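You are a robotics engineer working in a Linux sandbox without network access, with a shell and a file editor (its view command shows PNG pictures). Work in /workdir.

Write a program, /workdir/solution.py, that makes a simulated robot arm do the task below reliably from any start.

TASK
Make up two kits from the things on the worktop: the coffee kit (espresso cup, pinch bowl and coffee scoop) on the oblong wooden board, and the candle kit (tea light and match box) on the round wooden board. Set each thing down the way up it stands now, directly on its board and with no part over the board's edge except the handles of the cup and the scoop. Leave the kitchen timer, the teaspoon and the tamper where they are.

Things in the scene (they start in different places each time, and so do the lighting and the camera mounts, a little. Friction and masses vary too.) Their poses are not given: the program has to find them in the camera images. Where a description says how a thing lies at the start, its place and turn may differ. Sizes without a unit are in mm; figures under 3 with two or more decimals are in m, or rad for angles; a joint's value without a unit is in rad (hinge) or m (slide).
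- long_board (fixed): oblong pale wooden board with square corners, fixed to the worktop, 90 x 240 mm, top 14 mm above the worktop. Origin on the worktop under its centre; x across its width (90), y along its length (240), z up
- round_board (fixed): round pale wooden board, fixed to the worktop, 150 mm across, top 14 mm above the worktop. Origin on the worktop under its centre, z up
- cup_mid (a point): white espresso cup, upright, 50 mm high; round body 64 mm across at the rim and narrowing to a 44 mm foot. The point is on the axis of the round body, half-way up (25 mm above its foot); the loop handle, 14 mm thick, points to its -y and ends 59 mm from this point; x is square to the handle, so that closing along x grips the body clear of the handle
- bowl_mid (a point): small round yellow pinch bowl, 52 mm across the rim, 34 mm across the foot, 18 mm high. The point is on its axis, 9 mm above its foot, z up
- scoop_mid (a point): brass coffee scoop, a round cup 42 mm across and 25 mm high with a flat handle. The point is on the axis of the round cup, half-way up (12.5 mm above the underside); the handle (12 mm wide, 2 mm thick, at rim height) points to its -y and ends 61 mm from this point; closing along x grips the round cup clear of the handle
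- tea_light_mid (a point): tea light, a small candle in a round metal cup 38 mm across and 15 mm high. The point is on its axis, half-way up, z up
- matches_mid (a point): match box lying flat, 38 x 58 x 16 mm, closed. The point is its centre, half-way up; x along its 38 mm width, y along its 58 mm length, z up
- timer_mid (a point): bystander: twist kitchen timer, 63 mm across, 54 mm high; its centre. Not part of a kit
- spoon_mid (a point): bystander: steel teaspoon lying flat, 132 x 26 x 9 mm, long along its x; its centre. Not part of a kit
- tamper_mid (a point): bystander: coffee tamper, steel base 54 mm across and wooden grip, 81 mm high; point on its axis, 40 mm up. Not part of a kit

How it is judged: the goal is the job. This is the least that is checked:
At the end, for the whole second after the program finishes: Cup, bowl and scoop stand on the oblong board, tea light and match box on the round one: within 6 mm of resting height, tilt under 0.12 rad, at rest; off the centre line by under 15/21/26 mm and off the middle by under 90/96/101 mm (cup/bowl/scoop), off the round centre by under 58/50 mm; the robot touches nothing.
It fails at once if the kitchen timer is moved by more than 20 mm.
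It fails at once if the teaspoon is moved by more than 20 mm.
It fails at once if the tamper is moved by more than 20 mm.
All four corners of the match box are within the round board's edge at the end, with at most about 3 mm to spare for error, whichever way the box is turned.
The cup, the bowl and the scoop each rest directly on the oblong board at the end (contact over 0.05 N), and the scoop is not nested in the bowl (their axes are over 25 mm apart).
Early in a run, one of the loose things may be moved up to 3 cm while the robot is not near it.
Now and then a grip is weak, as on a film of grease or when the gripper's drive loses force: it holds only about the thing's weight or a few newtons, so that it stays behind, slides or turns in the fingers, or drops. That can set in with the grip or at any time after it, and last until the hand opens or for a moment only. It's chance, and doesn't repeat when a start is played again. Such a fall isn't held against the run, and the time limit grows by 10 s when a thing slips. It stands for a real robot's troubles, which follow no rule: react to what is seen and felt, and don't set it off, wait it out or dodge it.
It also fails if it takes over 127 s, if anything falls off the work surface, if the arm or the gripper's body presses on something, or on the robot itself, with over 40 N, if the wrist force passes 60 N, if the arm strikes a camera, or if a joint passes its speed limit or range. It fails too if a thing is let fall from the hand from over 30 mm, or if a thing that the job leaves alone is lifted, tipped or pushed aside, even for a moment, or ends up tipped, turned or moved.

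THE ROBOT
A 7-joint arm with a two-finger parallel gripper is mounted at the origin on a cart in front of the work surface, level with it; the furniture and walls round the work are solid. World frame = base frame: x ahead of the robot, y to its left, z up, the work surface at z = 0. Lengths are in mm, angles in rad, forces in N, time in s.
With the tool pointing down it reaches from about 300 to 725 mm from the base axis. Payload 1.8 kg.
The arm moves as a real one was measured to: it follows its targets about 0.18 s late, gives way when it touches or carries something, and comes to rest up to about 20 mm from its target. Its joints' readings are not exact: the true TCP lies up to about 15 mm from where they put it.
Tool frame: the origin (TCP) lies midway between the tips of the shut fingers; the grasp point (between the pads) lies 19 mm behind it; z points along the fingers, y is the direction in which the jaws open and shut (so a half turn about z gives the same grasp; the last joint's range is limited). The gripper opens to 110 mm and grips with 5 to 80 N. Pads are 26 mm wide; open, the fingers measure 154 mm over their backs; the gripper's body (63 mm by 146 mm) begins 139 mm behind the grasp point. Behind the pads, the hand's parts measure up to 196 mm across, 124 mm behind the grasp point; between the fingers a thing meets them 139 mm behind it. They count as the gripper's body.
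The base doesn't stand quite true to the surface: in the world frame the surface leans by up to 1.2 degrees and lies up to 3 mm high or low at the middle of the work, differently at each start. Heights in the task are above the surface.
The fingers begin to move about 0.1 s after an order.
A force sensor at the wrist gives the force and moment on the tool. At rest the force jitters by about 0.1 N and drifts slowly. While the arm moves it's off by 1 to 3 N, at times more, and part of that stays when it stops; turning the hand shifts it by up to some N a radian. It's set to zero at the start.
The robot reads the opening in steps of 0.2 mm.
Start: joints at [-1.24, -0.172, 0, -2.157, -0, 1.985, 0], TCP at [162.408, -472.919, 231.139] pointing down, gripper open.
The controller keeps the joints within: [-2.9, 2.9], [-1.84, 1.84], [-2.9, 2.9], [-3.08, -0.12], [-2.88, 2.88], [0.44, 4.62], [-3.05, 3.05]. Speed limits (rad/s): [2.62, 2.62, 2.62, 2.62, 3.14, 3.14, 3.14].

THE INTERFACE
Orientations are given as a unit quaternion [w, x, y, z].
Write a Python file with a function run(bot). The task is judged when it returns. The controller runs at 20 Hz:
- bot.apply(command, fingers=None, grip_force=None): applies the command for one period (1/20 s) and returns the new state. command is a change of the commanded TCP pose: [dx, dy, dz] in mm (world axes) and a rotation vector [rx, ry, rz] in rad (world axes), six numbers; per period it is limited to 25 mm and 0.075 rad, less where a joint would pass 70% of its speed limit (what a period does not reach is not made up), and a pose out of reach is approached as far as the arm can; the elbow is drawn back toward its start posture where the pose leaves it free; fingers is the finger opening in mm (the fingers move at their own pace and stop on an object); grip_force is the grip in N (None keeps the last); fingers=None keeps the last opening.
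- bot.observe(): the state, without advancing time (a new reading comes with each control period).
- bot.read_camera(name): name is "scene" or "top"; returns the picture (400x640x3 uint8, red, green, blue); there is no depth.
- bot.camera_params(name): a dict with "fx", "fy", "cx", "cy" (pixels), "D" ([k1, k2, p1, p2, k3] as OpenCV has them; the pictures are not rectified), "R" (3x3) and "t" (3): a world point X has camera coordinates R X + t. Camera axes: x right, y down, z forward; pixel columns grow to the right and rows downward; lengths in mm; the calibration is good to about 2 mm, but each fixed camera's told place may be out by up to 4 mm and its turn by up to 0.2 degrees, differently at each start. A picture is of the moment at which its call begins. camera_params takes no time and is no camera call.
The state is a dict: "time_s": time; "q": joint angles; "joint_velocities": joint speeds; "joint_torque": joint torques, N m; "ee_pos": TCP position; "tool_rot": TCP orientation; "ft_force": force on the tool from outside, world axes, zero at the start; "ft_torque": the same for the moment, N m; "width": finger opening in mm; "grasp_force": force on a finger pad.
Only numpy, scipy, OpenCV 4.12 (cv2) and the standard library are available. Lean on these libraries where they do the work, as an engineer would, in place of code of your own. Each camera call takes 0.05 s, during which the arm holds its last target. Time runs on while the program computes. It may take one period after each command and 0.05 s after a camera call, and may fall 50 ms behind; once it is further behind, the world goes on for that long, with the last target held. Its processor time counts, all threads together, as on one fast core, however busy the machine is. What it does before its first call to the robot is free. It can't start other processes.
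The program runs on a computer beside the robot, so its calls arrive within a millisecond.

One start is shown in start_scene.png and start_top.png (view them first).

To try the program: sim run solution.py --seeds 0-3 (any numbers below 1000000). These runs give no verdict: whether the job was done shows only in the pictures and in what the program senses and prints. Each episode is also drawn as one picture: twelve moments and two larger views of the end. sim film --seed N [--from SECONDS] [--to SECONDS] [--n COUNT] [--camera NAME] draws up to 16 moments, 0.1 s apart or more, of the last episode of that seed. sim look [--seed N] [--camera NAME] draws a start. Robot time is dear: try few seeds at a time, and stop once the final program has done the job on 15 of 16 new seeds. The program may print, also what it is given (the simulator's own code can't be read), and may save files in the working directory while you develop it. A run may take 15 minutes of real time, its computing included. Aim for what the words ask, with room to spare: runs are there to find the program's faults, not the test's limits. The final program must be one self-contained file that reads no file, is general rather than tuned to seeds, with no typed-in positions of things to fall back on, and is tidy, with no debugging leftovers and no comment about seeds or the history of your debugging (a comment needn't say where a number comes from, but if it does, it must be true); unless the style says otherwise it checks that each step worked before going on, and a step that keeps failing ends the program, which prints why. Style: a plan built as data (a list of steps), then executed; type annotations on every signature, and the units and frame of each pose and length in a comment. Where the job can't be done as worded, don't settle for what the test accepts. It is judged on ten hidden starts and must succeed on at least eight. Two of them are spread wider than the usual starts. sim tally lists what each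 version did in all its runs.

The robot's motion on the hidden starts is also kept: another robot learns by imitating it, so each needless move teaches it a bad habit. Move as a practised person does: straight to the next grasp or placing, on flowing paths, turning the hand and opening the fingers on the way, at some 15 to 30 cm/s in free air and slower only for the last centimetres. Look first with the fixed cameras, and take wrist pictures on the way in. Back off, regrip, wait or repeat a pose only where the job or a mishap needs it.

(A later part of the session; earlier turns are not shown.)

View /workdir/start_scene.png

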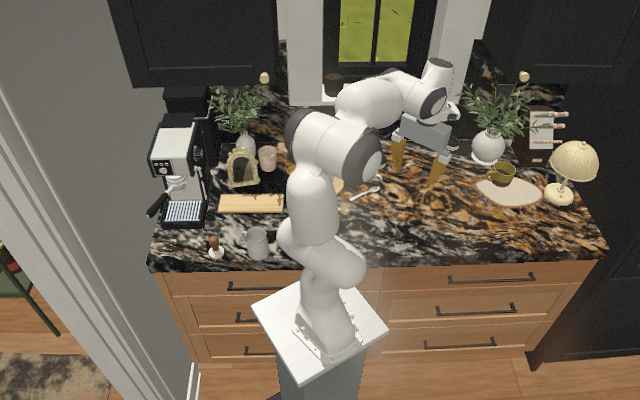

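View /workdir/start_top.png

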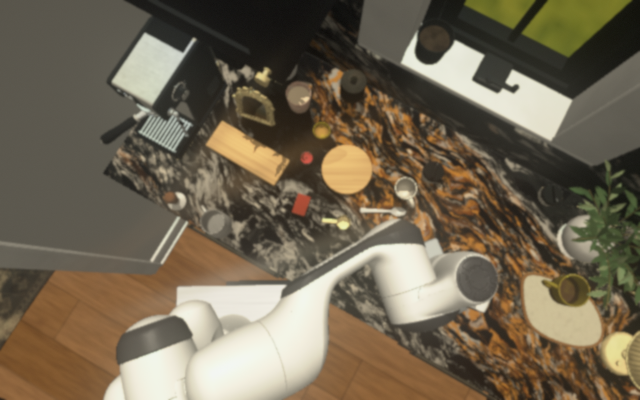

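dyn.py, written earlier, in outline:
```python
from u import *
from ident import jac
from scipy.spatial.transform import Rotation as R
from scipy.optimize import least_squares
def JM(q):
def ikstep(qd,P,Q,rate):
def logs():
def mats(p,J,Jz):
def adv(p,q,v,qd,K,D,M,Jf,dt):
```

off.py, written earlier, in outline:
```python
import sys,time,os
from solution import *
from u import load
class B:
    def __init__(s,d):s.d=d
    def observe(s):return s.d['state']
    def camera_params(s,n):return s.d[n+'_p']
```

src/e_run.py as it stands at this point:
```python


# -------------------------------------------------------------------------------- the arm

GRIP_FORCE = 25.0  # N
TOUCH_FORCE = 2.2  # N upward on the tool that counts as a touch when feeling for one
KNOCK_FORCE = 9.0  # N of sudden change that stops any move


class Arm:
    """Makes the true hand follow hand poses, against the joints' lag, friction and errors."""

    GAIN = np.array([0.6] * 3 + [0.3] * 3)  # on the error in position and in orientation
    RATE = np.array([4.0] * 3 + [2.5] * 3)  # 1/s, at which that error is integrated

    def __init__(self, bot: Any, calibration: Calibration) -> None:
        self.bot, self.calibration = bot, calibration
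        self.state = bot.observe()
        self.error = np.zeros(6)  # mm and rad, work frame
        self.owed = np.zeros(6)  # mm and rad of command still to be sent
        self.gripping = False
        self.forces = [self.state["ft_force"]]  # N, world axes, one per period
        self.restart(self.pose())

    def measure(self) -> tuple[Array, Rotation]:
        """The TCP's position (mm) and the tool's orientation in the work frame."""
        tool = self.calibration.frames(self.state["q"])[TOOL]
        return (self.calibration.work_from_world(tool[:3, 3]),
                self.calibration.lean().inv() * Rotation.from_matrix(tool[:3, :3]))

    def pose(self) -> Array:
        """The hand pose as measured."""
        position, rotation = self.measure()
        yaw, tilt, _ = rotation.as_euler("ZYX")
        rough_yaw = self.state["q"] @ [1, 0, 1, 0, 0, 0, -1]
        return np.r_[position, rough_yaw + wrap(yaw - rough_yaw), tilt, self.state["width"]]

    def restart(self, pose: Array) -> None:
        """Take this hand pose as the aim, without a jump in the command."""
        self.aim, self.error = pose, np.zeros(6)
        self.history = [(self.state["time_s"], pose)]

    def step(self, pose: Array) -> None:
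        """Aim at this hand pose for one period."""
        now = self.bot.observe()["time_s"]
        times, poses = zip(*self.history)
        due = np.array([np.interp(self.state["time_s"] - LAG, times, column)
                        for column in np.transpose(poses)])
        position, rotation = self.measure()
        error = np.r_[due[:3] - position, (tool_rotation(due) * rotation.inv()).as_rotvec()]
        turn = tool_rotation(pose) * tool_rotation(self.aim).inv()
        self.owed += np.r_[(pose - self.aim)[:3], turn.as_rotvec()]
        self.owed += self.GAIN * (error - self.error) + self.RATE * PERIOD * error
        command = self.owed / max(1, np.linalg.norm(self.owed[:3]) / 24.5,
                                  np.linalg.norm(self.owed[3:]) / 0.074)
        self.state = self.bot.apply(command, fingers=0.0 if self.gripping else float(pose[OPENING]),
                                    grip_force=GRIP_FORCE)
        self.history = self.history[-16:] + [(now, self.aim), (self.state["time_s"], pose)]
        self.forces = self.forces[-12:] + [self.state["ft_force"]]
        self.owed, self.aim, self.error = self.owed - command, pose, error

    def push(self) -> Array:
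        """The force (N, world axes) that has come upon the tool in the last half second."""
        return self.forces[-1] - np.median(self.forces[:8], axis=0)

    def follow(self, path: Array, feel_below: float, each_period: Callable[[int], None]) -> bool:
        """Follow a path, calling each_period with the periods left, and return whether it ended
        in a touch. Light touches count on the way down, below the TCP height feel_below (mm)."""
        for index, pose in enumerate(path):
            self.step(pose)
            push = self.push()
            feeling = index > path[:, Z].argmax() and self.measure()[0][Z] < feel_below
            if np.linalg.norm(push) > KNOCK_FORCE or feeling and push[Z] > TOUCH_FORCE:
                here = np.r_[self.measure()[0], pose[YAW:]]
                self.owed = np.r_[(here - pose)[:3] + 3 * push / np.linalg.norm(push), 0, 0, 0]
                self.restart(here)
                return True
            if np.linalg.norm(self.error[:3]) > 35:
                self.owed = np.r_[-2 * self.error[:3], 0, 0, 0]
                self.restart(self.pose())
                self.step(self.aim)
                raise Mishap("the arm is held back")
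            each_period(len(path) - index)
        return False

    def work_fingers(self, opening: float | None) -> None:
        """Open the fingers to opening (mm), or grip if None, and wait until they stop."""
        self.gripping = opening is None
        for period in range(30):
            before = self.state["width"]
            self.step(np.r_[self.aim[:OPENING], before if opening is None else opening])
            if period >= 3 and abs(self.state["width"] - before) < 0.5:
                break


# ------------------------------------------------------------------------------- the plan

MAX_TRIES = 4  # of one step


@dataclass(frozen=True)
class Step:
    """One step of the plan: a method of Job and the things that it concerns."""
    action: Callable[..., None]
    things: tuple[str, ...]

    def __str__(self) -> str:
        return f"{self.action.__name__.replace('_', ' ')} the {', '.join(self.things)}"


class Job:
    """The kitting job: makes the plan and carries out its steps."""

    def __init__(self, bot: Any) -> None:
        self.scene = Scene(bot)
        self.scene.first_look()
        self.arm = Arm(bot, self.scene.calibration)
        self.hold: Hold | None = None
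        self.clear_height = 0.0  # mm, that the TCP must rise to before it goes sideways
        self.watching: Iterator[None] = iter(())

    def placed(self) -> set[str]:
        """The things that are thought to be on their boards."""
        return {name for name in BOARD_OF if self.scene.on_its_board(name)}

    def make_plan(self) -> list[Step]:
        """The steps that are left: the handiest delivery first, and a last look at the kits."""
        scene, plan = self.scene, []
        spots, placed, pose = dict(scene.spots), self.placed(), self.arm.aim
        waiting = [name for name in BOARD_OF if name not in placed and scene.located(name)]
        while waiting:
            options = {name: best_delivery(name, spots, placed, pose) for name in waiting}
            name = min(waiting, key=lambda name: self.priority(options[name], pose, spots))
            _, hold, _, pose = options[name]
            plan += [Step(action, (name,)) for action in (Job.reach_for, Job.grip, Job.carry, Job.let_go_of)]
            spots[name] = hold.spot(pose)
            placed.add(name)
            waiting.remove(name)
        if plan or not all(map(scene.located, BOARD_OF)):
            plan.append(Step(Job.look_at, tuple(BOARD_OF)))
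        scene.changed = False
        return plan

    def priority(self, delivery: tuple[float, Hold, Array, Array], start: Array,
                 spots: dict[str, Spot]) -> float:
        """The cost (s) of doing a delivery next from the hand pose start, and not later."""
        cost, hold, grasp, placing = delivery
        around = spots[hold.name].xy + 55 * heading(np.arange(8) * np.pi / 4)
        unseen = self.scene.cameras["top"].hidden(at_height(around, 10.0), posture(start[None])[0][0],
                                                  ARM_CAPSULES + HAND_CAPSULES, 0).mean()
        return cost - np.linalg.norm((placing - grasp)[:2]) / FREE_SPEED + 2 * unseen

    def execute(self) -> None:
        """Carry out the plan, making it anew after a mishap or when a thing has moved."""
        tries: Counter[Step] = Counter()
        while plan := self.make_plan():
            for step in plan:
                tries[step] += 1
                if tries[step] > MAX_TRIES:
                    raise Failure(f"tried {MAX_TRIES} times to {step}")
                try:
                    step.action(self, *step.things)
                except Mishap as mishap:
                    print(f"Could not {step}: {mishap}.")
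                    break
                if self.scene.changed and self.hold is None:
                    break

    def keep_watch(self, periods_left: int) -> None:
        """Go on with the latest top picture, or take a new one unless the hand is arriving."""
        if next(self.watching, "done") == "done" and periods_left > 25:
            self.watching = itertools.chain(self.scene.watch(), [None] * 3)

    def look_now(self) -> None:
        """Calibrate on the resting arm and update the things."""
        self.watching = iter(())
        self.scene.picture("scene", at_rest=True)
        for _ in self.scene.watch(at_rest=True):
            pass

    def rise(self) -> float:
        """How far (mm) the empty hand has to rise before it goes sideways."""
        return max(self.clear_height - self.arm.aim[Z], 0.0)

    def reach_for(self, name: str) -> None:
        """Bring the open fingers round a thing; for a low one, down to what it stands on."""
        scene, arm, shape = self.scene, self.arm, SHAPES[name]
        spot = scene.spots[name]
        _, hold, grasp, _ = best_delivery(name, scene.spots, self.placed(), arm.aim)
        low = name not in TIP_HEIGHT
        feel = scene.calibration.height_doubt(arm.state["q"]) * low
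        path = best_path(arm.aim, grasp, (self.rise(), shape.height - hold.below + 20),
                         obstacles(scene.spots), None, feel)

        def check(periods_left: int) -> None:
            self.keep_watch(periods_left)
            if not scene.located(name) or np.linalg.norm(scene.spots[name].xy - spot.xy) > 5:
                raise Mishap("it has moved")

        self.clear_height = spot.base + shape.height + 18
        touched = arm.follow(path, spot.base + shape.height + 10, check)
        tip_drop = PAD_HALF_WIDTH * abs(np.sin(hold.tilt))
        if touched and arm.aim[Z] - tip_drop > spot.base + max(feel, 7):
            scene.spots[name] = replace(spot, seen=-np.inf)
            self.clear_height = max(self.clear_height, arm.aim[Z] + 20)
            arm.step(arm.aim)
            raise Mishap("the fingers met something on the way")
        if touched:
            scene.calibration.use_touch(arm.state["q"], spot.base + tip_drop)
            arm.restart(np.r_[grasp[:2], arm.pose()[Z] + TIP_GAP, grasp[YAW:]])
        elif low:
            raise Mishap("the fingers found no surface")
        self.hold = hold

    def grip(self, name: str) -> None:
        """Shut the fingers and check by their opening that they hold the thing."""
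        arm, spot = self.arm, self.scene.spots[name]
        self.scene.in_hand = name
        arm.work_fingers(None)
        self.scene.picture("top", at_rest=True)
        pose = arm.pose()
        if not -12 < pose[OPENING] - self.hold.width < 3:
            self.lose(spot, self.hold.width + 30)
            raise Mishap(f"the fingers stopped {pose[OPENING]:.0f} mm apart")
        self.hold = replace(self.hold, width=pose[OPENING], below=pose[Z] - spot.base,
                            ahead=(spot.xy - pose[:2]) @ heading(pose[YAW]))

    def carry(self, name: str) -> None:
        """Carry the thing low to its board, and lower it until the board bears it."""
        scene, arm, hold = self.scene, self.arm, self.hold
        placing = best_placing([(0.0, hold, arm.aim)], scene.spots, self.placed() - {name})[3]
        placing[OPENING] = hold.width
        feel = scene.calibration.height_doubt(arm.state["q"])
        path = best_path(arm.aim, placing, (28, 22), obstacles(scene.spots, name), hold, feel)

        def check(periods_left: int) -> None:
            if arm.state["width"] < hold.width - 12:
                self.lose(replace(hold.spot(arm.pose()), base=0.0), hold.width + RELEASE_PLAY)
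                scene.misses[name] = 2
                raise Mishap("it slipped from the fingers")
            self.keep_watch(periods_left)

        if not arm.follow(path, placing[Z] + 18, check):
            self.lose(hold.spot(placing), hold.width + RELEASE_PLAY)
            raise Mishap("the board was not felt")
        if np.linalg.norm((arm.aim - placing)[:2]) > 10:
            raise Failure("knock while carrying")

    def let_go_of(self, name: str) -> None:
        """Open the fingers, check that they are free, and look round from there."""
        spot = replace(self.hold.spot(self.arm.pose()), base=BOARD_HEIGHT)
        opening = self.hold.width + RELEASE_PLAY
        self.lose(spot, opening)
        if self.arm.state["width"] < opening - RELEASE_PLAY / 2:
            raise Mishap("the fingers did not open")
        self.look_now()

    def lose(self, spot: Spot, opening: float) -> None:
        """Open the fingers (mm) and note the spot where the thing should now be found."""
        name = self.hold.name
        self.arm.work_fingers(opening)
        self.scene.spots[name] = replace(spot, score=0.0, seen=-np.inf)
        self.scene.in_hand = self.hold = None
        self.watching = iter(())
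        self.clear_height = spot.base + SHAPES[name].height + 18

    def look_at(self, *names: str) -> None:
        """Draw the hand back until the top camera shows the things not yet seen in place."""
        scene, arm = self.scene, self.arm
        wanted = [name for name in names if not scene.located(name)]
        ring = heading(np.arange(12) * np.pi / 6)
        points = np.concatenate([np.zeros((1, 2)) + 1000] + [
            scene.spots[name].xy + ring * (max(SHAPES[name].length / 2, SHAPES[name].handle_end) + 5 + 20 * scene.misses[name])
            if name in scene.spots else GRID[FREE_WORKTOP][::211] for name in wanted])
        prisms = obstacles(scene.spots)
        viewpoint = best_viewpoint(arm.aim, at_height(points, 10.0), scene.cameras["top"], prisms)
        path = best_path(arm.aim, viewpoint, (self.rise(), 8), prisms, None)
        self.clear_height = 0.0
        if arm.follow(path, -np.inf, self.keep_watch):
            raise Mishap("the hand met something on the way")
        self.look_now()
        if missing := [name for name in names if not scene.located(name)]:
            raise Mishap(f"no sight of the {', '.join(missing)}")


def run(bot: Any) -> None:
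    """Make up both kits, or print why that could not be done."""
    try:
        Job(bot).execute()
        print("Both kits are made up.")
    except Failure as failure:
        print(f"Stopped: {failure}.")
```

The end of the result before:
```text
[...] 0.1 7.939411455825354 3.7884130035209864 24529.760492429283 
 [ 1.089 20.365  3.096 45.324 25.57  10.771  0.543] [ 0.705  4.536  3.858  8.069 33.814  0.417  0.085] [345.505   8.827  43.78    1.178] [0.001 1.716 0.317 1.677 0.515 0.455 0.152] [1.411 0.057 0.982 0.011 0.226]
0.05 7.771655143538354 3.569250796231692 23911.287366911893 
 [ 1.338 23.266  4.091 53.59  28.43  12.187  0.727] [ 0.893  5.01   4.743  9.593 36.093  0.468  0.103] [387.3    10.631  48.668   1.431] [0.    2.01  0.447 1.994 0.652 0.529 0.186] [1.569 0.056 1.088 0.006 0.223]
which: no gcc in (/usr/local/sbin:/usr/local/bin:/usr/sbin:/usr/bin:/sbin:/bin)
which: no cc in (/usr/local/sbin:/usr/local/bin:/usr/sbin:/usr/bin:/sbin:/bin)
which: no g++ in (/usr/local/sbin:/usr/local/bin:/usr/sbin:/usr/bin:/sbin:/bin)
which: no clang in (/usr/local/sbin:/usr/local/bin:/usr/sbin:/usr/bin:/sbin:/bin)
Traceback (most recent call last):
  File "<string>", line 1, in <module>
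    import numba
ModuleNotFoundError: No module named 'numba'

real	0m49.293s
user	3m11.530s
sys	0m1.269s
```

```bash
cd /workdir; python3 - <<'E'
from dyn import *
np.set_printoptions(suppress=True,linewidth=200,precision=3)
L=logs()[2];d3=pickle.load(open('data/dyn3.pkl','rb'));last=0
for (P,Q,st),l in zip(L,d3['log']):
    dq=np.linalg.pinv(jac(st['q']))@l[1]
    if abs(dq).max()>.08: print('big',st['time_s'],dq)
    if abs(st['joint_velocities'][[1,3,5]]).max()<.01 and st['time_s']>last+1.5: last=st['time_s'];print('%.1f'%last,(P-st['ee_pos']).round(1),(Q*R.from_quat(st['tool_rot'],scalar_first=True).inv()).as_rotvec(),st['q'])
for rate in (.01,.02,.05,.1):
  for L in logs():
    qd=Q0;e=[]
    for P,Q,st in L: qd=ikstep(qd,P,Q,rate);e.append(qd[2]-st['q'][2])
    print(rate,np.sqrt(np.mean(np.square(e))).round(3),end='; ')
E
```

```text
4.1 [-1.9 -2.4  0.8] [-0.01  -0.004 -0.014] [-0.767  0.02   0.237 -2.63  -0.013  2.661  0.502]
6.7 [ 1.2 -1.  -0.2] [-0.005  0.004  0.016] [-0.721  0.593  0.039 -1.67  -0.045  2.262  0.288]
10.8 [-3.5 -1.5  4. ] [-0.014  0.01  -0.016] [-0.854  0.189  0.087 -2.317 -0.029  2.529 -1.23 ]
13.8 [0.8 0.7 0. ] [-0.008  0.    -0.003] [-0.399 -0.056  0.291 -2.592  0.023  2.562 -0.214]
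17.3 [-3.6  5.3  1.7] [ 0.008 -0.014  0.008] [-0.384  0.24  -0.054 -2.293  0.014  2.568 -1.335]
20.1 [ 1.6 -1.1  2.8] [-0.008 -0.02  -0.012] [-0.14   0.079  0.161 -2.478 -0.05   2.588 -0.885]
23.4 [-3.2  2.7  5.8] [ 0.009 -0.003  0.011] [-0.177 -0.1    0.059 -2.655 -0.009  2.597 -0.155]
26.7 [-13.5 -48.4  -8.1] [-0.002  0.028 -0.022] [-0.157 -0.25  -0.021 -2.599 -0.008  2.404 -0.237]
30.8 [ 1.2 10.8 -4.4] [ 0.025 -0.004 -0.027] [-0.611  0.752 -0.115 -1.349  0.073  2.133 -0.257]
34.3 [-1.2  6.7  1.6] [ 0.008 -0.002  0.015] [-0.841  0.501 -0.064 -1.858  0.045  2.4   -0.423]
42.2 [-29.1 -29.6   4.5] [ 0.004  0.005 -0.028] [-0.48  -0.425 -0.234 -2.682 -0.125  2.303  1.632]
0.01 0.351; 0.01 0.393; 0.01 0.394; 0.02 0.347; 0.02 0.4; 0.02 0.365; 0.05 0.345; 0.05 0.408; 0.05 0.355; 0.1 0.344; 0.1 0.411; 0.1 0.36;
```

```bash
cd /workdir; sed -i 's/@(Q0-qd)/@((Q0-qd)*[0,0,1,0,0,0,0])/' dyn.py; python3 - <<'E'
from dyn import *
for rate in (.02,.04,.06,.1,.15,.2):
  for L in logs():
    qd=Q0;e=[]
    for P,Q,st in L: qd=ikstep(qd,P,Q,rate);e.append(qd[2]-st['q'][2])
    print(rate,np.sqrt(np.mean(np.square(e))).round(3),end='; ')
E
export OMP_NUM_THREADS=1; time (for r in 0.04 0.06 0.08 0.12; do python3 dyn.py $r & done; wait)
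```

```text
0.02 0.047; 0.02 0.063; 0.02 0.068; 0.04 0.023; 0.04 0.02; 0.04 0.03; 0.06 0.043; 0.06 0.038; 0.06 0.058; 0.1 0.063; 0.1 0.06; 0.1 0.092; 0.15 0.073; 0.15 0.073; 0.15 0.113; 0.2 0.079; 0.2 0.079; 0.2 0.124; 0.12 6.426618463774334 1.1373341943046413 5348.997283682716 
 [ 5.421  3.299 13.453 15.402 64.767  8.233 15.107] [0.992 1.937 3.188 3.268 8.245 0.199 1.387] [287.22   14.2    24.777   1.694] [0.24  0.423 0.282 0.557 0.977 0.387 0.537] [1.488 0.085 0.614 0.014 0.245]
0.08 6.387105027246692 1.049504993921705 4692.308026014782 
 [ 8.233  4.112 10.083 16.141 33.625  8.425 15.775] [1.163 2.076 1.506 3.385 1.874 0.195 1.465] [287.294  14.958  24.716   1.774] [0.354 0.433 0.293 0.578 0.653 0.404 0.573] [1.534 0.084 0.638 0.013 0.241]
0.06 6.341620293766316 0.9473795370619985 3952.641704405249 
 [13.92   5.486 13.442 18.779 35.035  9.454 18.317] [1.52  2.431 1.286 3.831 1.585 0.225 1.666] [309.109  16.747  25.817   1.979] [0.514 0.478 0.357 0.663 0.71  0.452 0.656] [1.688 0.085 0.705 0.004 0.239]
0.04 6.295843768492633 0.8762728325758016 3451.794213576975 
 [30.486  7.019 29.583 18.091 26.083  8.09  16.682] [3.665 2.547 2.197 3.613 0.873 0.121 1.515] [264.795  15.43   21.095   1.81 ] [0.483 0.441 0.386 0.622 0.62  0.407 0.59 ] [1.505 0.086 0.645 0.013 0.235]

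real	0m52.456s
user	3m5.527s
sys	0m1.149s
```

```bash
cd /workdir; python3 - <<'E'
t=open('src/e_run.py').read()
a=t.index("    GAIN = np");b=t.index("    def measure(")
t=t[:a]+'''    # The arm's give and friction, as identified from its motion. Only their ratios matter.
    JOINT_STIFFNESS = np.diag([30, 7, 30, 18, 26, 8, 17])  # N m/rad
    FLANGE_STIFFNESS = np.diag([265e-6] * 3 + [15.4] * 3)  # N m/mm^2 and N m/rad
    FLANGE = (0, 0, -235)  # mm, tool frame
    FRICTION = np.array([0.48, 0.44, 0.39, 0.62, 0.62, 0.41, 0.59])  # N m
    GAIN = 0.5  # on the error in the hand's pose
    RATE = 1.5  # 1/s, at which that error is integrated
    CREEP = 0.03  # rad/s of a joint, from which on most of its friction is made up for
    URGE = 3.0  # 1/s, the speed wanted per unit of error
    SHARE = 0.9
    BACK = 0.07

    def __init__(self, bot: Any, calibration: Calibration) -> None:
        self.bot, self.calibration = bot, calibration
        self.state = bot.observe()
        # These three are shifts (mm) and turns (rad) along the work frame's axes.
        self.error = np.zeros(6)  # from the hand to where it should be by now
        self.lead = np.zeros(6)  # from the aim to the command, but for the integrated error
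        self.owed = np.zeros(6)  # of the command, still to be sent
        self.gripping = False
        self.forces = [self.state["ft_force"]]  # N, world axes, one per period
        self.restart(self.pose())

'''+t[b:]
a=t.index("    def restart(");b=t.index("    def push(")
t=t[:a]+'''    def restart(self, pose: Array) -> None:
        """Take this hand pose as the one that is being aimed at."""
        self.aim, self.history = pose, [(self.state["time_s"], pose)]

    def aimed_at(self, time: float) -> Array:
        """The hand pose that was aimed at, at a recent time (s)."""
        times, poses = zip(*self.history)
        return np.array([np.interp(time, times, column) for column in np.transpose(poses)])

    def friction_lead(self, velocity: Array) -> Array:
        """The lead (mm, rad) that overcomes the joints' friction at a velocity (mm/s, rad/s)."""
        frames = link_frames(self.state["q"])
        axes, origins = frames[:TOOL, :3, 2], frames[:TOOL, :3, 3]
        at_tcp, at_flange = (np.c_[np.cross(axes, point - origins), axes].T
                             for point in to_world(frames[TOOL], [(0, 0, 0), self.FLANGE]))
        stiffness = self.JOINT_STIFFNESS + at_flange.T @ self.FLANGE_STIFFNESS @ at_flange
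        torque = self.SHARE * self.FRICTION * np.tanh(linalg.pinv(at_tcp) @ velocity / self.CREEP)
        return at_tcp @ linalg.solve(stiffness, torque)

    def step(self, pose: Array) -> None:
        """Aim at this hand pose for one period."""
        now = self.bot.observe()["time_s"]
        self.history = self.history[-16:] + [(now, self.aim), (now + PERIOD, pose)]
        due, (position, rotation) = self.aimed_at(self.state["time_s"] - LAG), self.measure()
        self.error = np.r_[due[:3] - position, (tool_rotation(due) * rotation.inv()).as_rotvec()]
        velocity = difference(self.aimed_at(now + PERIOD - self.BACK), self.aimed_at(now - PERIOD - self.BACK)) / (2 * PERIOD)
        lead = self.GAIN * self.error + self.friction_lead(velocity + self.URGE * self.error)
        self.owed += difference(pose, self.aim) + lead - self.lead + self.RATE * PERIOD * self.error
        command = self.owed / max(1, np.linalg.norm(self.owed[:3]) / 24.5,
                                  np.linalg.norm(self.owed[3:]) / 0.074)
        self.state = self.bot.apply(command, fingers=0.0 if self.gripping else float(pose[OPENING]),
                                    grip_force=GRIP_FORCE)
        self.forces = self.forces[-12:] + [self.state["ft_force"]]
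        self.owed, self.aim, self.lead = self.owed - command, pose, lead

'''+t[b:]
t=t.replace("class Arm:",'''def difference(pose: Array, other: Array) -> Array:
    """The shift (mm) and turn (rad) in the work frame that lead from other to a hand pose."""
    turn = tool_rotation(pose) * tool_rotation(other).inv()
    return np.r_[(pose - other)[:3], turn.as_rotvec()]


class Arm:''')
open('src/e_run.py','w').write(t)
E
cat > ctl.py <<'E'
from off import *
import dyn,pickle
class Sim:
    def __init__(s,fs):
        s.p=np.load('data/p0.04.npy');s.p[18:25]*=fs;s.q=dyn.Q0.copy();s.v=np.zeros(7);s.qd=dyn.Q0;T=dyn.fk(s.q)[-1];s.P=T[:3,3];s.Q=Rotation.from_matrix(T[:3,:3]);s.t=0;s.buf=[s.qd]*7
    def observe(s): return dict(time_s=s.t,q=s.q,width=110,ft_force=np.zeros(3))
    def apply(s,c,**k):
        s.P=s.P+c[:3];s.Q=Rotation.from_rotvec(c[3:])*s.Q;n=dyn.ikstep(s.qd,s.P,s.Q,.04)
        s.buf+=[s.qd+(n-s.qd)*w for w in (.25,.5,.75,1)];s.qd=n
        J,Jz,M=dyn.JM(s.q);K,D,Jf=dyn.mats(s.p,J,Jz)
        for i in range(4): s.q,s.v=dyn.adv(s.p,s.q,s.v,s.buf.pop(0),K,D,M,Jf,.0125)
        s.t+=.05;return s.observe()
def paths(s):
    j=Job(B(load(s)));P=j.make_plan();spots=dict(j.scene.spots);placed=set();pose=j.arm.aim;rise=0;o=[]
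    for st in P[:-1:4]:
        n=st.things[0];c,h,g,p=best_delivery(n,spots,placed,pose)
        o.append(best_path(pose,g,(rise,SHAPES[n].height-h.below+20),obstacles(spots),None,0));g2=g.copy();g2[5]=h.width;p2=p.copy();p2[5]=h.width
        o.append(best_path(g2,p2,(28,22),obstacles(spots,n),h,0));pose=p;spots[n]=h.spot(p);placed.add(n);rise=SHAPES[n].height+18-h.below
    return j.scene.calibration,o
cal,PP=paths(3)
def ev(kw):
  for k,v in kw.items(): setattr(Arm,k,v)
  o=str(kw)
  for fs in (.7,1,1.3):
    a=Arm(Sim(fs),cal);E=[];End=[];X=[]
    for p in PP:
        for i,x in enumerate([*p]+[p[-1]]*6):
            a.step(x);E.append(a.error);X.append(a.measure()[0])
            if i>=len(p)-4: End.append(a.error)
    E=np.array(E)[:,:3];End=np.array(End)[:,:3];o+=' | rms %.1f max %.1f end %.1f %.1f jerk %.2f'%(np.sqrt((E**2).sum(1).mean()),abs(E).max(),np.sqrt((End**2).sum(1).mean()),abs(End).max(),np.diff(X,3,axis=0).std())
  return o
if __name__=='__main__':
  from multiprocessing import Pool
  G=[dict(GAIN=g,RATE=r,CREEP=c,URGE=u,BACK=b) for g,r,(c,u),b in eval(sys.argv[1])]
  print('\n'.join(Pool(4).map(ev,G)))
E
OMP_NUM_THREADS=1 python3 ctl.py "itertools.product((0,.5),(.7,2),((.03,1.5),(.03,3),(.06,3),(.06,6),(.015,1)),(0,.05))"
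```

```text
{'GAIN': 0, 'RATE': 0.7, 'CREEP': 0.03, 'URGE': 1.5, 'BACK': 0} | rms 6.3 max 11.6 end 5.4 7.9 jerk 0.23 | rms 7.1 max 15.6 end 5.4 8.0 jerk 0.24 | rms 8.3 max 19.6 end 5.9 8.5 jerk 0.25
{'GAIN': 0, 'RATE': 0.7, 'CREEP': 0.03, 'URGE': 1.5, 'BACK': 0.05} | rms 6.4 max 11.3 end 5.8 8.3 jerk 0.22 | rms 7.0 max 14.6 end 5.5 7.7 jerk 0.22 | rms 8.2 max 18.7 end 5.8 8.0 jerk 0.22
{'GAIN': 0, 'RATE': 0.7, 'CREEP': 0.03, 'URGE': 3, 'BACK': 0} | rms 6.2 max 11.7 end 4.8 7.4 jerk 0.24 | rms 6.9 max 15.2 end 5.0 7.5 jerk 0.24 | rms 8.1 max 18.9 end 5.4 7.9 jerk 0.24
{'GAIN': 0, 'RATE': 0.7, 'CREEP': 0.03, 'URGE': 3, 'BACK': 0.05} | rms 6.3 max 11.2 end 5.2 7.8 jerk 0.23 | rms 6.9 max 14.2 end 5.1 7.3 jerk 0.22 | rms 8.0 max 18.1 end 5.3 7.6 jerk 0.22
{'GAIN': 0, 'RATE': 0.7, 'CREEP': 0.06, 'URGE': 3, 'BACK': 0} | rms 6.2 max 12.7 end 5.0 7.7 jerk 0.22 | rms 7.1 max 16.2 end 5.3 7.8 jerk 0.22 | rms 8.3 max 20.0 end 5.8 8.5 jerk 0.23
{'GAIN': 0, 'RATE': 0.7, 'CREEP': 0.06, 'URGE': 3, 'BACK': 0.05} | rms 6.3 max 11.6 end 5.1 7.4 jerk 0.22 | rms 7.0 max 15.3 end 5.2 7.5 jerk 0.22 | rms 8.2 max 19.3 end 5.6 8.1 jerk 0.22
{'GAIN': 0, 'RATE': 0.7, 'CREEP': 0.06, 'URGE': 6, 'BACK': 0} | rms 6.1 max 12.6 end 4.4 7.0 jerk 0.23 | rms 6.9 max 15.2 end 4.7 7.0 jerk 0.22 | rms 8.0 max 18.5 end 4.9 7.5 jerk 0.22
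{'GAIN': 0, 'RATE': 0.7, 'CREEP': 0.06, 'URGE': 6, 'BACK': 0.05} | rms 6.2 max 12.2 end 4.6 7.0 jerk 0.23 | rms 6.9 max 15.1 end 4.8 7.0 jerk 0.23 | rms 8.0 max 18.5 end 5.0 7.5 jerk 0.22
{'GAIN': 0, 'RATE': 0.7, 'CREEP': 0.015, 'URGE': 1, 'BACK': 0} | rms 6.3 max 11.6 end 5.4 8.6 jerk 0.26 | rms 7.1 max 15.6 end 5.4 8.0 jerk 0.26 | rms 8.3 max 19.3 end 5.7 8.2 jerk 0.27
{'GAIN': 0, 'RATE': 0.7, 'CREEP': 0.015, 'URGE': 1, 'BACK': 0.05} | rms 6.4 max 11.3 end 5.9 8.6 jerk 0.24 | rms 7.0 max 14.4 end 5.6 7.8 jerk 0.22 | rms 8.1 max 18.5 end 5.7 8.0 jerk 0.23
{'GAIN': 0, 'RATE': 2, 'CREEP': 0.03, 'URGE': 1.5, 'BACK': 0} | rms 6.6 max 14.1 end 6.1 11.4 jerk 0.25 | rms 7.3 max 14.5 end 6.9 12.3 jerk 0.26 | rms 8.5 max 16.7 end 7.4 13.3 jerk 0.27
{'GAIN': 0, 'RATE': 2, 'CREEP': 0.03, 'URGE': 1.5, 'BACK': 0.05} | rms 6.8 max 14.0 end 6.5 11.9 jerk 0.24 | rms 7.3 max 14.5 end 7.0 12.7 jerk 0.24 | rms 8.3 max 16.7 end 7.7 13.6 jerk 0.25
{'GAIN': 0, 'RATE': 2, 'CREEP': 0.03, 'URGE': 3, 'BACK': 0} | rms 6.5 max 13.6 end 5.7 10.6 jerk 0.26 | rms 7.2 max 14.0 end 6.4 11.2 jerk 0.27 | rms 8.2 max 15.8 end 7.1 12.3 jerk 0.27
{'GAIN': 0, 'RATE': 2, 'CREEP': 0.03, 'URGE': 3, 'BACK': 0.05} | rms 6.7 max 13.5 end 6.0 10.9 jerk 0.26 | rms 7.2 max 14.1 end 6.6 11.5 jerk 0.25 | rms 8.1 max 15.7 end 7.3 12.6 jerk 0.26
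{'GAIN': 0, 'RATE': 2, 'CREEP': 0.06, 'URGE': 3, 'BACK': 0} | rms 6.4 max 13.6 end 5.6 10.4 jerk 0.23 | rms 7.2 max 14.0 end 6.4 11.0 jerk 0.24 | rms 8.3 max 15.9 end 7.0 12.1 jerk 0.25
{'GAIN': 0, 'RATE': 2, 'CREEP': 0.06, 'URGE': 3, 'BACK': 0.05} | rms 6.6 max 13.5 end 5.8 10.7 jerk 0.23 | rms 7.2 max 14.0 end 6.6 11.5 jerk 0.24 | rms 8.2 max 15.7 end 7.3 12.4 jerk 0.25
{'GAIN': 0, 'RATE': 2, 'CREEP': 0.06, 'URGE': 6, 'BACK': 0} | rms 6.2 max 13.1 end 4.9 9.3 jerk 0.25 | rms 6.9 max 13.7 end 5.9 10.2 jerk 0.25 | rms 7.9 max 15.6 end 6.5 11.3 jerk 0.26
{'GAIN': 0, 'RATE': 2, 'CREEP': 0.06, 'URGE': 6, 'BACK': 0.05} | rms 6.4 max 13.0 end 5.2 9.7 jerk 0.26 | rms 7.0 max 13.8 end 6.1 10.6 jerk 0.25 | rms 7.9 max 15.3 end 6.7 11.5 jerk 0.25
{'GAIN': 0, 'RATE': 2, 'CREEP': 0.015, 'URGE': 1, 'BACK': 0} | rms 6.8 max 14.3 end 6.5 12.2 jerk 0.28 | rms 7.4 max 14.9 end 7.1 13.1 jerk 0.27 | rms 8.6 max 18.1 end 7.7 14.0 jerk 0.29
{'GAIN': 0, 'RATE': 2, 'CREEP': 0.015, 'URGE': 1, 'BACK': 0.05} | rms 6.9 max 14.2 end 6.8 12.5 jerk 0.26 | rms 7.4 max 14.7 end 7.3 13.3 jerk 0.24 | rms 8.4 max 17.3 end 7.9 14.2 jerk 0.25
{'GAIN': 0.5, 'RATE': 0.7, 'CREEP': 0.03, 'URGE': 1.5, 'BACK': 0} | rms 4.8 max 10.0 end 3.3 5.4 jerk 0.25 | rms 5.3 max 11.8 end 3.5 5.6 jerk 0.27 | rms 6.0 max 14.2 end 3.8 6.2 jerk 0.29
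{'GAIN': 0.5, 'RATE': 0.7, 'CREEP': 0.03, 'URGE': 1.5, 'BACK': 0.05} | rms 4.9 max 9.5 end 3.5 5.6 jerk 0.24 | rms 5.2 max 10.8 end 3.6 5.7 jerk 0.24 | rms 5.9 max 13.1 end 3.7 6.1 jerk 0.25
{'GAIN': 0.5, 'RATE': 0.7, 'CREEP': 0.03, 'URGE': 3, 'BACK': 0} | rms 4.8 max 10.0 end 3.0 5.0 jerk 0.26 | rms 5.3 max 11.9 end 3.3 5.7 jerk 0.27 | rms 6.0 max 13.9 end 3.5 5.5 jerk 0.28
{'GAIN': 0.5, 'RATE': 0.7, 'CREEP': 0.03, 'URGE': 3, 'BACK': 0.05} | rms 4.8 max 9.6 end 3.2 5.5 jerk 0.25 | rms 5.2 max 11.2 end 3.3 5.5 jerk 0.24 | rms 5.9 max 13.0 end 3.4 5.6 jerk 0.25
{'GAIN': 0.5, 'RATE': 0.7, 'CREEP': 0.06, 'URGE': 3, 'BACK': 0} | rms 4.8 max 10.9 end 3.3 6.1 jerk 0.24 | rms 5.3 max 12.4 end 3.6 5.8 jerk 0.26 | rms 6.1 max 14.5 end 3.6 6.0 jerk 0.27
{'GAIN': 0.5, 'RATE': 0.7, 'CREEP': 0.06, 'URGE': 3, 'BACK': 0.05} | rms 4.9 max 10.0 end 3.2 5.9 jerk 0.24 | rms 5.3 max 11.4 end 3.5 5.6 jerk 0.24 | rms 6.0 max 13.5 end 3.6 6.0 jerk 0.26
{'GAIN': 0.5, 'RATE': 0.7, 'CREEP': 0.06, 'URGE': 6, 'BACK': 0} | rms 4.8 max 10.7 end 2.9 5.6 jerk 0.26 | rms 5.3 max 12.3 end 3.1 5.3 jerk 0.27 | rms 6.0 max 13.6 end 3.2 5.1 jerk 0.27
{'GAIN': 0.5, 'RATE': 0.7, 'CREEP': 0.06, 'URGE': 6, 'BACK': 0.05} | rms 4.8 max 10.0 end 3.0 5.4 jerk 0.26 | rms 5.3 max 11.6 end 3.2 5.1 jerk 0.25 | rms 5.9 max 13.1 end 3.2 5.2 jerk 0.26
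{'GAIN': 0.5, 'RATE': 0.7, 'CREEP': 0.015, 'URGE': 1, 'BACK': 0} | rms 4.9 max 10.0 end 3.4 5.8 jerk 0.28 | rms 5.3 max 11.5 end 3.4 5.8 jerk 0.28 | rms 6.0 max 13.8 end 3.7 6.1 jerk 0.30
{'GAIN': 0.5, 'RATE': 0.7, 'CREEP': 0.015, 'URGE': 1, 'BACK': 0.05} | rms 4.9 max 9.5 end 3.7 6.0 jerk 0.25 | rms 5.2 max 10.9 end 3.6 6.0 jerk 0.23 | rms 5.9 max 12.6 end 3.6 6.0 jerk 0.25
{'GAIN': 0.5, 'RATE': 2, 'CREEP': 0.03, 'URGE': 1.5, 'BACK': 0} | rms 4.9 max 11.7 end 3.2 6.5 jerk 0.26 | rms 5.4 max 12.8 end 3.7 7.1 jerk 0.28 | rms 6.1 max 14.3 end 4.2 7.1 jerk 0.30
{'GAIN': 0.5, 'RATE': 2, 'CREEP': 0.03, 'URGE': 1.5, 'BACK': 0.05} | rms 5.0 max 11.3 end 3.5 7.0 jerk 0.25 | rms 5.4 max 12.6 end 3.6 6.6 jerk 0.25 | rms 6.0 max 14.1 end 4.1 6.9 jerk 0.27
{'GAIN': 0.5, 'RATE': 2, 'CREEP': 0.03, 'URGE': 3, 'BACK': 0} | rms 4.9 max 11.7 end 3.0 5.8 jerk 0.28 | rms 5.4 max 12.4 end 3.4 6.4 jerk 0.29 | rms 6.0 max 14.1 end 3.9 6.1 jerk 0.30
{'GAIN': 0.5, 'RATE': 2, 'CREEP': 0.03, 'URGE': 3, 'BACK': 0.05} | rms 4.9 max 11.4 end 3.2 6.4 jerk 0.26 | rms 5.4 max 12.2 end 3.4 6.1 jerk 0.26 | rms 5.9 max 13.9 end 3.9 6.3 jerk 0.28
{'GAIN': 0.5, 'RATE': 2, 'CREEP': 0.06, 'URGE': 3, 'BACK': 0} | rms 4.8 max 11.7 end 3.1 6.2 jerk 0.26 | rms 5.4 max 12.8 end 3.6 7.0 jerk 0.28 | rms 6.0 max 14.2 end 4.0 6.5 jerk 0.28
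{'GAIN': 0.5, 'RATE': 2, 'CREEP': 0.06, 'URGE': 3, 'BACK': 0.05} | rms 4.9 max 11.7 end 3.1 5.9 jerk 0.25 | rms 5.4 max 12.5 end 3.6 6.6 jerk 0.26 | rms 6.0 max 14.1 end 4.0 6.7 jerk 0.27
{'GAIN': 0.5, 'RATE': 2, 'CREEP': 0.06, 'URGE': 6, 'BACK': 0} | rms 4.8 max 11.6 end 2.9 5.4 jerk 0.28 | rms 5.4 max 12.2 end 3.3 6.0 jerk 0.29 | rms 6.0 max 13.8 end 3.5 5.4 jerk 0.30
{'GAIN': 0.5, 'RATE': 2, 'CREEP': 0.06, 'URGE': 6, 'BACK': 0.05} | rms 4.9 max 11.7 end 3.0 5.3 jerk 0.28 | rms 5.3 max 12.2 end 3.3 6.0 jerk 0.27 | rms 5.9 max 13.9 end 3.6 5.7 jerk 0.29
{'GAIN': 0.5, 'RATE': 2, 'CREEP': 0.015, 'URGE': 1, 'BACK': 0} | rms 5.0 max 11.6 end 3.4 6.6 jerk 0.29 | rms 5.5 max 13.0 end 3.7 6.7 jerk 0.29 | rms 6.1 max 14.8 end 4.2 7.0 jerk 0.31
{'GAIN': 0.5, 'RATE': 2, 'CREEP': 0.015, 'URGE': 1, 'BACK': 0.05} | rms 5.0 max 11.1 end 3.7 7.2 jerk 0.26 | rms 5.4 max 12.4 end 3.7 6.4 jerk 0.26 | rms 6.0 max 14.2 end 4.1 6.6 jerk 0.28
```

```bash
cd /workdir; python3 - <<'E'
t=open('src/e_run.py').read()
a=t.index("    # The arm's give");b=t.index("    def __init__(self, bot: Any, calibration")
t=t[:a]+'''    # A model of the arm, fitted to its motion: springs and dampers at the joints and at the
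    # flange pull it toward its target, against friction and inertia. Only the ratios matter.
    JOINT_SPRING = np.diag([30, 7, 30, 18, 26, 8, 17])  # N m/rad
    JOINT_DAMPER = np.diag([3.7, 2.5, 2.2, 3.6, 0.9, 0.1, 1.5])  # N m s/rad
    FLANGE_SPRING = np.diag([265e-6] * 3 + [15.4] * 3)  # N m/mm^2, N m/rad
    FLANGE_DAMPER = np.diag([21e-6] * 3 + [1.8] * 3)  # N m s/mm^2, N m s/rad
    FRICTION = np.array([0.48, 0.44, 0.39, 0.62, 0.62, 0.41, 0.59])  # N m
    MASSES = ((3, 4.3), (4, 2.2), (6, 0.8))  # kg, at the origins of these rows of DH
    HAND_MASS = 1.4  # kg, at the flange
    FLANGE = (0, 0, -235)  # mm, tool frame
    DEAD_TIME = 0.085  # s, the part of LAG in which the arm does not respond at all
    GAIN = 0.5  # on the error in the hand's pose
    BRAKE = 0.1
    RATE = 1.5  # 1/s, at which that error is integrated
    CREEP = 0.03  # rad/s of a joint, from which on most of its friction is made up for
    URGE = 3.0  # 1/s, the speed wanted per unit of error

'''+t[b:]
a=t.index("    def friction_lead(");b=t.index("        self.owed += diff")
t=t[:a]+'''    def needed_lead(self, velocity: Array, acceleration: Array, due_velocity: Array) -> Array:
        """How far (mm, rad) the target must lead the hand for it to take on a velocity (per s)
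        and an acceleration (per s^2) and to lose its error; by now it should have due_velocity."""
        frames = link_frames(self.state["q"])

        def jacobian(link: int, point: Any = (0, 0, 0)) -> Array:
            axes = frames[:TOOL, :3, 2] * (np.arange(TOOL) <= link)[:, None]
            arms = to_world(frames[link], point) - frames[:TOOL, :3, 3]
            return np.c_[np.cross(axes, arms), axes].T

        tcp, flange = jacobian(TOOL), jacobian(TOOL, self.FLANGE)
        lumps = [(jacobian(link), mass) for link, mass in self.MASSES] + [(flange, self.HAND_MASS)]
        inertia = sum(1e-6 * mass * moves[:3].T @ moves[:3] for moves, mass in lumps)
        speeds, wanted, speeding = (linalg.pinv(tcp) @ np.c_[
            velocity, velocity + self.URGE * self.error, acceleration]).T
        torque = ((self.JOINT_DAMPER + flange.T @ self.FLANGE_DAMPER @ flange) @ speeds
                  + inertia @ speeding + self.FRICTION * np.tanh(wanted / self.CREEP))
        stretch = linalg.solve(self.JOINT_SPRING + flange.T @ self.FLANGE_SPRING @ flange, torque)
        too_slow = due_velocity - tcp @ self.state["joint_velocities"]
        return tcp @ stretch + self.GAIN * self.error + self.BRAKE * too_slow

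    def step(self, pose: Array) -> None:
        """Aim at this hand pose for one period; the hand is to be there LAG later."""
        now = self.bot.observe()["time_s"]
        self.history = self.history[-16:] + [(now, self.aim), (now + PERIOD, pose)]

        def speed_at(time: float) -> Array:
            return difference(self.aimed_at(time + 0.04), self.aimed_at(time - 0.04)) / 0.08

        past, soon = self.state["time_s"] - LAG, now + PERIOD + self.DEAD_TIME - LAG
        due, (position, rotation) = self.aimed_at(past), self.measure()
        self.error = np.r_[due[:3] - position, (tool_rotation(due) * rotation.inv()).as_rotvec()]
        before, after = speed_at(soon - PERIOD), speed_at(soon + PERIOD)
        lead = difference(self.aimed_at(soon), pose) + self.needed_lead(
            (before + after) / 2, (after - before) / (2 * PERIOD), speed_at(past))
'''+t[b:]
open('src/e_run.py','w').write(t)
t=open('ctl.py').read()
t=t.replace("BACK=b","BRAKE=b").replace("q=s.q,","q=s.q,joint_velocities=s.v,")
open('ctl.py','w').write(t)
E
OMP_NUM_THREADS=1 python3 ctl.py "[(g,r,c,b) for g,b in ((0,0),(.5,.05),(1,.05),(1,.12),(1.6,.12),(1.6,.2)) for r in (1.,3.) for c in ((.03,3),(.05,6))]"
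```

```text
{'GAIN': 0, 'RATE': 1.0, 'CREEP': 0.03, 'URGE': 3, 'BRAKE': 0} | rms 2.9 max 6.3 end 1.6 2.9 jerk 0.21 | rms 3.0 max 6.1 end 1.5 2.4 jerk 0.19 | rms 4.1 max 8.5 end 1.9 3.4 jerk 0.19
{'GAIN': 0, 'RATE': 1.0, 'CREEP': 0.05, 'URGE': 6, 'BRAKE': 0} | rms 2.7 max 5.8 end 1.7 2.2 jerk 0.22 | rms 3.0 max 6.4 end 1.8 3.1 jerk 0.20 | rms 4.2 max 8.8 end 2.1 3.3 jerk 0.20
{'GAIN': 0, 'RATE': 3.0, 'CREEP': 0.03, 'URGE': 3, 'BRAKE': 0} | rms 2.5 max 5.9 end 1.5 2.5 jerk 0.21 | rms 2.6 max 8.8 end 1.3 2.1 jerk 0.19 | rms 3.7 max 9.6 end 1.9 3.2 jerk 0.21
{'GAIN': 0, 'RATE': 3.0, 'CREEP': 0.05, 'URGE': 6, 'BRAKE': 0} | rms 2.3 max 5.4 end 1.4 2.1 jerk 0.21 | rms 2.6 max 8.3 end 1.3 2.2 jerk 0.20 | rms 3.7 max 10.1 end 1.9 3.6 jerk 0.21
{'GAIN': 0.5, 'RATE': 1.0, 'CREEP': 0.03, 'URGE': 3, 'BRAKE': 0.05} | rms 2.3 max 5.6 end 1.4 2.0 jerk 0.25 | rms 2.3 max 5.4 end 1.2 1.7 jerk 0.23 | rms 3.0 max 6.1 end 1.7 3.4 jerk 0.24
{'GAIN': 0.5, 'RATE': 1.0, 'CREEP': 0.05, 'URGE': 6, 'BRAKE': 0.05} | rms 2.2 max 5.1 end 1.5 2.4 jerk 0.27 | rms 2.3 max 4.9 end 1.6 2.7 jerk 0.26 | rms 3.1 max 6.0 end 1.9 3.3 jerk 0.26
{'GAIN': 0.5, 'RATE': 3.0, 'CREEP': 0.03, 'URGE': 3, 'BRAKE': 0.05} | rms 2.0 max 4.0 end 1.0 1.5 jerk 0.25 | rms 1.9 max 5.4 end 0.9 1.6 jerk 0.23 | rms 2.7 max 7.2 end 1.3 1.9 jerk 0.25
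{'GAIN': 0.5, 'RATE': 3.0, 'CREEP': 0.05, 'URGE': 6, 'BRAKE': 0.05} | rms 1.8 max 3.7 end 1.0 1.8 jerk 0.26 | rms 1.9 max 5.1 end 1.0 1.7 jerk 0.25 | rms 2.7 max 7.4 end 1.3 1.9 jerk 0.26
{'GAIN': 1, 'RATE': 1.0, 'CREEP': 0.03, 'URGE': 3, 'BRAKE': 0.05} | rms 2.2 max 5.2 end 1.5 3.1 jerk 0.32 | rms 2.1 max 5.2 end 1.5 3.0 jerk 0.29 | rms 2.7 max 6.3 end 1.8 2.9 jerk 0.31
{'GAIN': 1, 'RATE': 1.0, 'CREEP': 0.05, 'URGE': 6, 'BRAKE': 0.05} | rms 2.1 max 4.8 end 1.7 3.0 jerk 0.34 | rms 2.2 max 5.4 end 1.8 3.2 jerk 0.33 | rms 2.7 max 6.2 end 1.9 2.9 jerk 0.34
{'GAIN': 1, 'RATE': 3.0, 'CREEP': 0.03, 'URGE': 3, 'BRAKE': 0.05} | rms 2.3 max 5.3 end 1.8 3.4 jerk 0.34 | rms 2.2 max 6.2 end 1.7 3.6 jerk 0.32 | rms 2.7 max 7.9 end 1.9 4.3 jerk 0.35
{'GAIN': 1, 'RATE': 3.0, 'CREEP': 0.05, 'URGE': 6, 'BRAKE': 0.05} | rms 2.4 max 5.7 end 1.9 3.9 jerk 0.39 | rms 2.2 max 7.2 end 1.7 3.6 jerk 0.36 | rms 2.7 max 8.3 end 1.9 4.3 jerk 0.37
{'GAIN': 1, 'RATE': 1.0, 'CREEP': 0.03, 'URGE': 3, 'BRAKE': 0.12} | rms 835.7 max 1494.7 end 878.1 1327.5 jerk 1598.37 | rms 5.2 max 14.4 end 5.0 11.1 jerk 1.87 | rms 4.4 max 12.5 end 3.8 10.7 jerk 1.18
{'GAIN': 1, 'RATE': 1.0, 'CREEP': 0.05, 'URGE': 6, 'BRAKE': 0.12} | rms 807.6 max 1405.2 end 855.0 1309.5 jerk 1448.73 | rms 5.4 max 16.6 end 5.3 13.0 jerk 1.80 | rms 4.5 max 12.8 end 3.5 11.3 jerk 1.45
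{'GAIN': 1, 'RATE': 3.0, 'CREEP': 0.03, 'URGE': 3, 'BRAKE': 0.12} | rms 843.4 max 1380.2 end 873.1 1317.6 jerk 1575.82 | rms 4.5 max 13.8 end 4.1 11.4 jerk 1.26 | rms 3.9 max 11.1 end 3.3 8.4 jerk 1.09
{'GAIN': 1, 'RATE': 3.0, 'CREEP': 0.05, 'URGE': 6, 'BRAKE': 0.12} | rms 848.0 max 1516.0 end 917.4 1358.3 jerk 1610.11 | rms 5.6 max 16.8 end 5.4 13.0 jerk 1.70 | rms 4.2 max 12.6 end 3.9 8.7 jerk 1.23
{'GAIN': 1.6, 'RATE': 1.0, 'CREEP': 0.03, 'URGE': 3, 'BRAKE': 0.12} | rms 838.5 max 1587.2 end 866.0 1587.2 jerk 1542.70 | rms 830.7 max 1502.1 end 815.4 1229.2 jerk 1514.56 | rms 29.2 max 62.8 end 29.5 44.9 jerk 2.98
{'GAIN': 1.6, 'RATE': 1.0, 'CREEP': 0.05, 'URGE': 6, 'BRAKE': 0.12} | rms 821.4 max 1464.4 end 836.3 1304.2 jerk 1480.78 | rms 30.5 max 54.9 end 28.8 40.6 jerk 3.04 | rms 29.0 max 70.9 end 29.0 44.4 jerk 2.98
{'GAIN': 1.6, 'RATE': 3.0, 'CREEP': 0.03, 'URGE': 3, 'BRAKE': 0.12} | rms 809.5 max 1499.3 end 863.8 1409.1 jerk 1572.00 | rms 811.0 max 1503.9 end 850.4 1503.9 jerk 1533.20 | rms 31.4 max 63.7 end 33.4 49.9 jerk 2.96
{'GAIN': 1.6, 'RATE': 3.0, 'CREEP': 0.05, 'URGE': 6, 'BRAKE': 0.12} | rms 804.0 max 1365.4 end 830.2 1322.0 jerk 1523.05 | rms 837.3 max 1569.8 end 894.8 1569.8 jerk 1552.12 | rms 31.7 max 53.3 end 33.5 44.6 jerk 2.95
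{'GAIN': 1.6, 'RATE': 1.0, 'CREEP': 0.03, 'URGE': 3, 'BRAKE': 0.2} | rms 807.7 max 1419.0 end 813.8 1378.3 jerk 1493.31 | rms 29.5 max 50.5 end 30.6 48.5 jerk 3.10 | rms 27.2 max 57.1 end 28.0 40.6 jerk 3.11
{'GAIN': 1.6, 'RATE': 1.0, 'CREEP': 0.05, 'URGE': 6, 'BRAKE': 0.2} | rms 31.9 max 56.7 end 32.9 46.8 jerk 3.21 | rms 28.8 max 59.4 end 29.9 43.4 jerk 3.07 | rms 27.4 max 58.1 end 27.6 41.7 jerk 3.06
{'GAIN': 1.6, 'RATE': 3.0, 'CREEP': 0.03, 'URGE': 3, 'BRAKE': 0.2} | rms 830.7 max 1449.1 end 876.2 1357.9 jerk 1575.04 | rms 29.7 max 61.2 end 30.5 44.2 jerk 3.14 | rms 28.0 max 56.5 end 29.7 40.2 jerk 3.09
{'GAIN': 1.6, 'RATE': 3.0, 'CREEP': 0.05, 'URGE': 6, 'BRAKE': 0.2} | rms 844.1 max 1440.1 end 883.4 1269.3 jerk 1573.29 | rms 30.6 max 57.4 end 32.3 45.2 jerk 3.11 | rms 28.9 max 54.6 end 30.2 44.6 jerk 3.06
```

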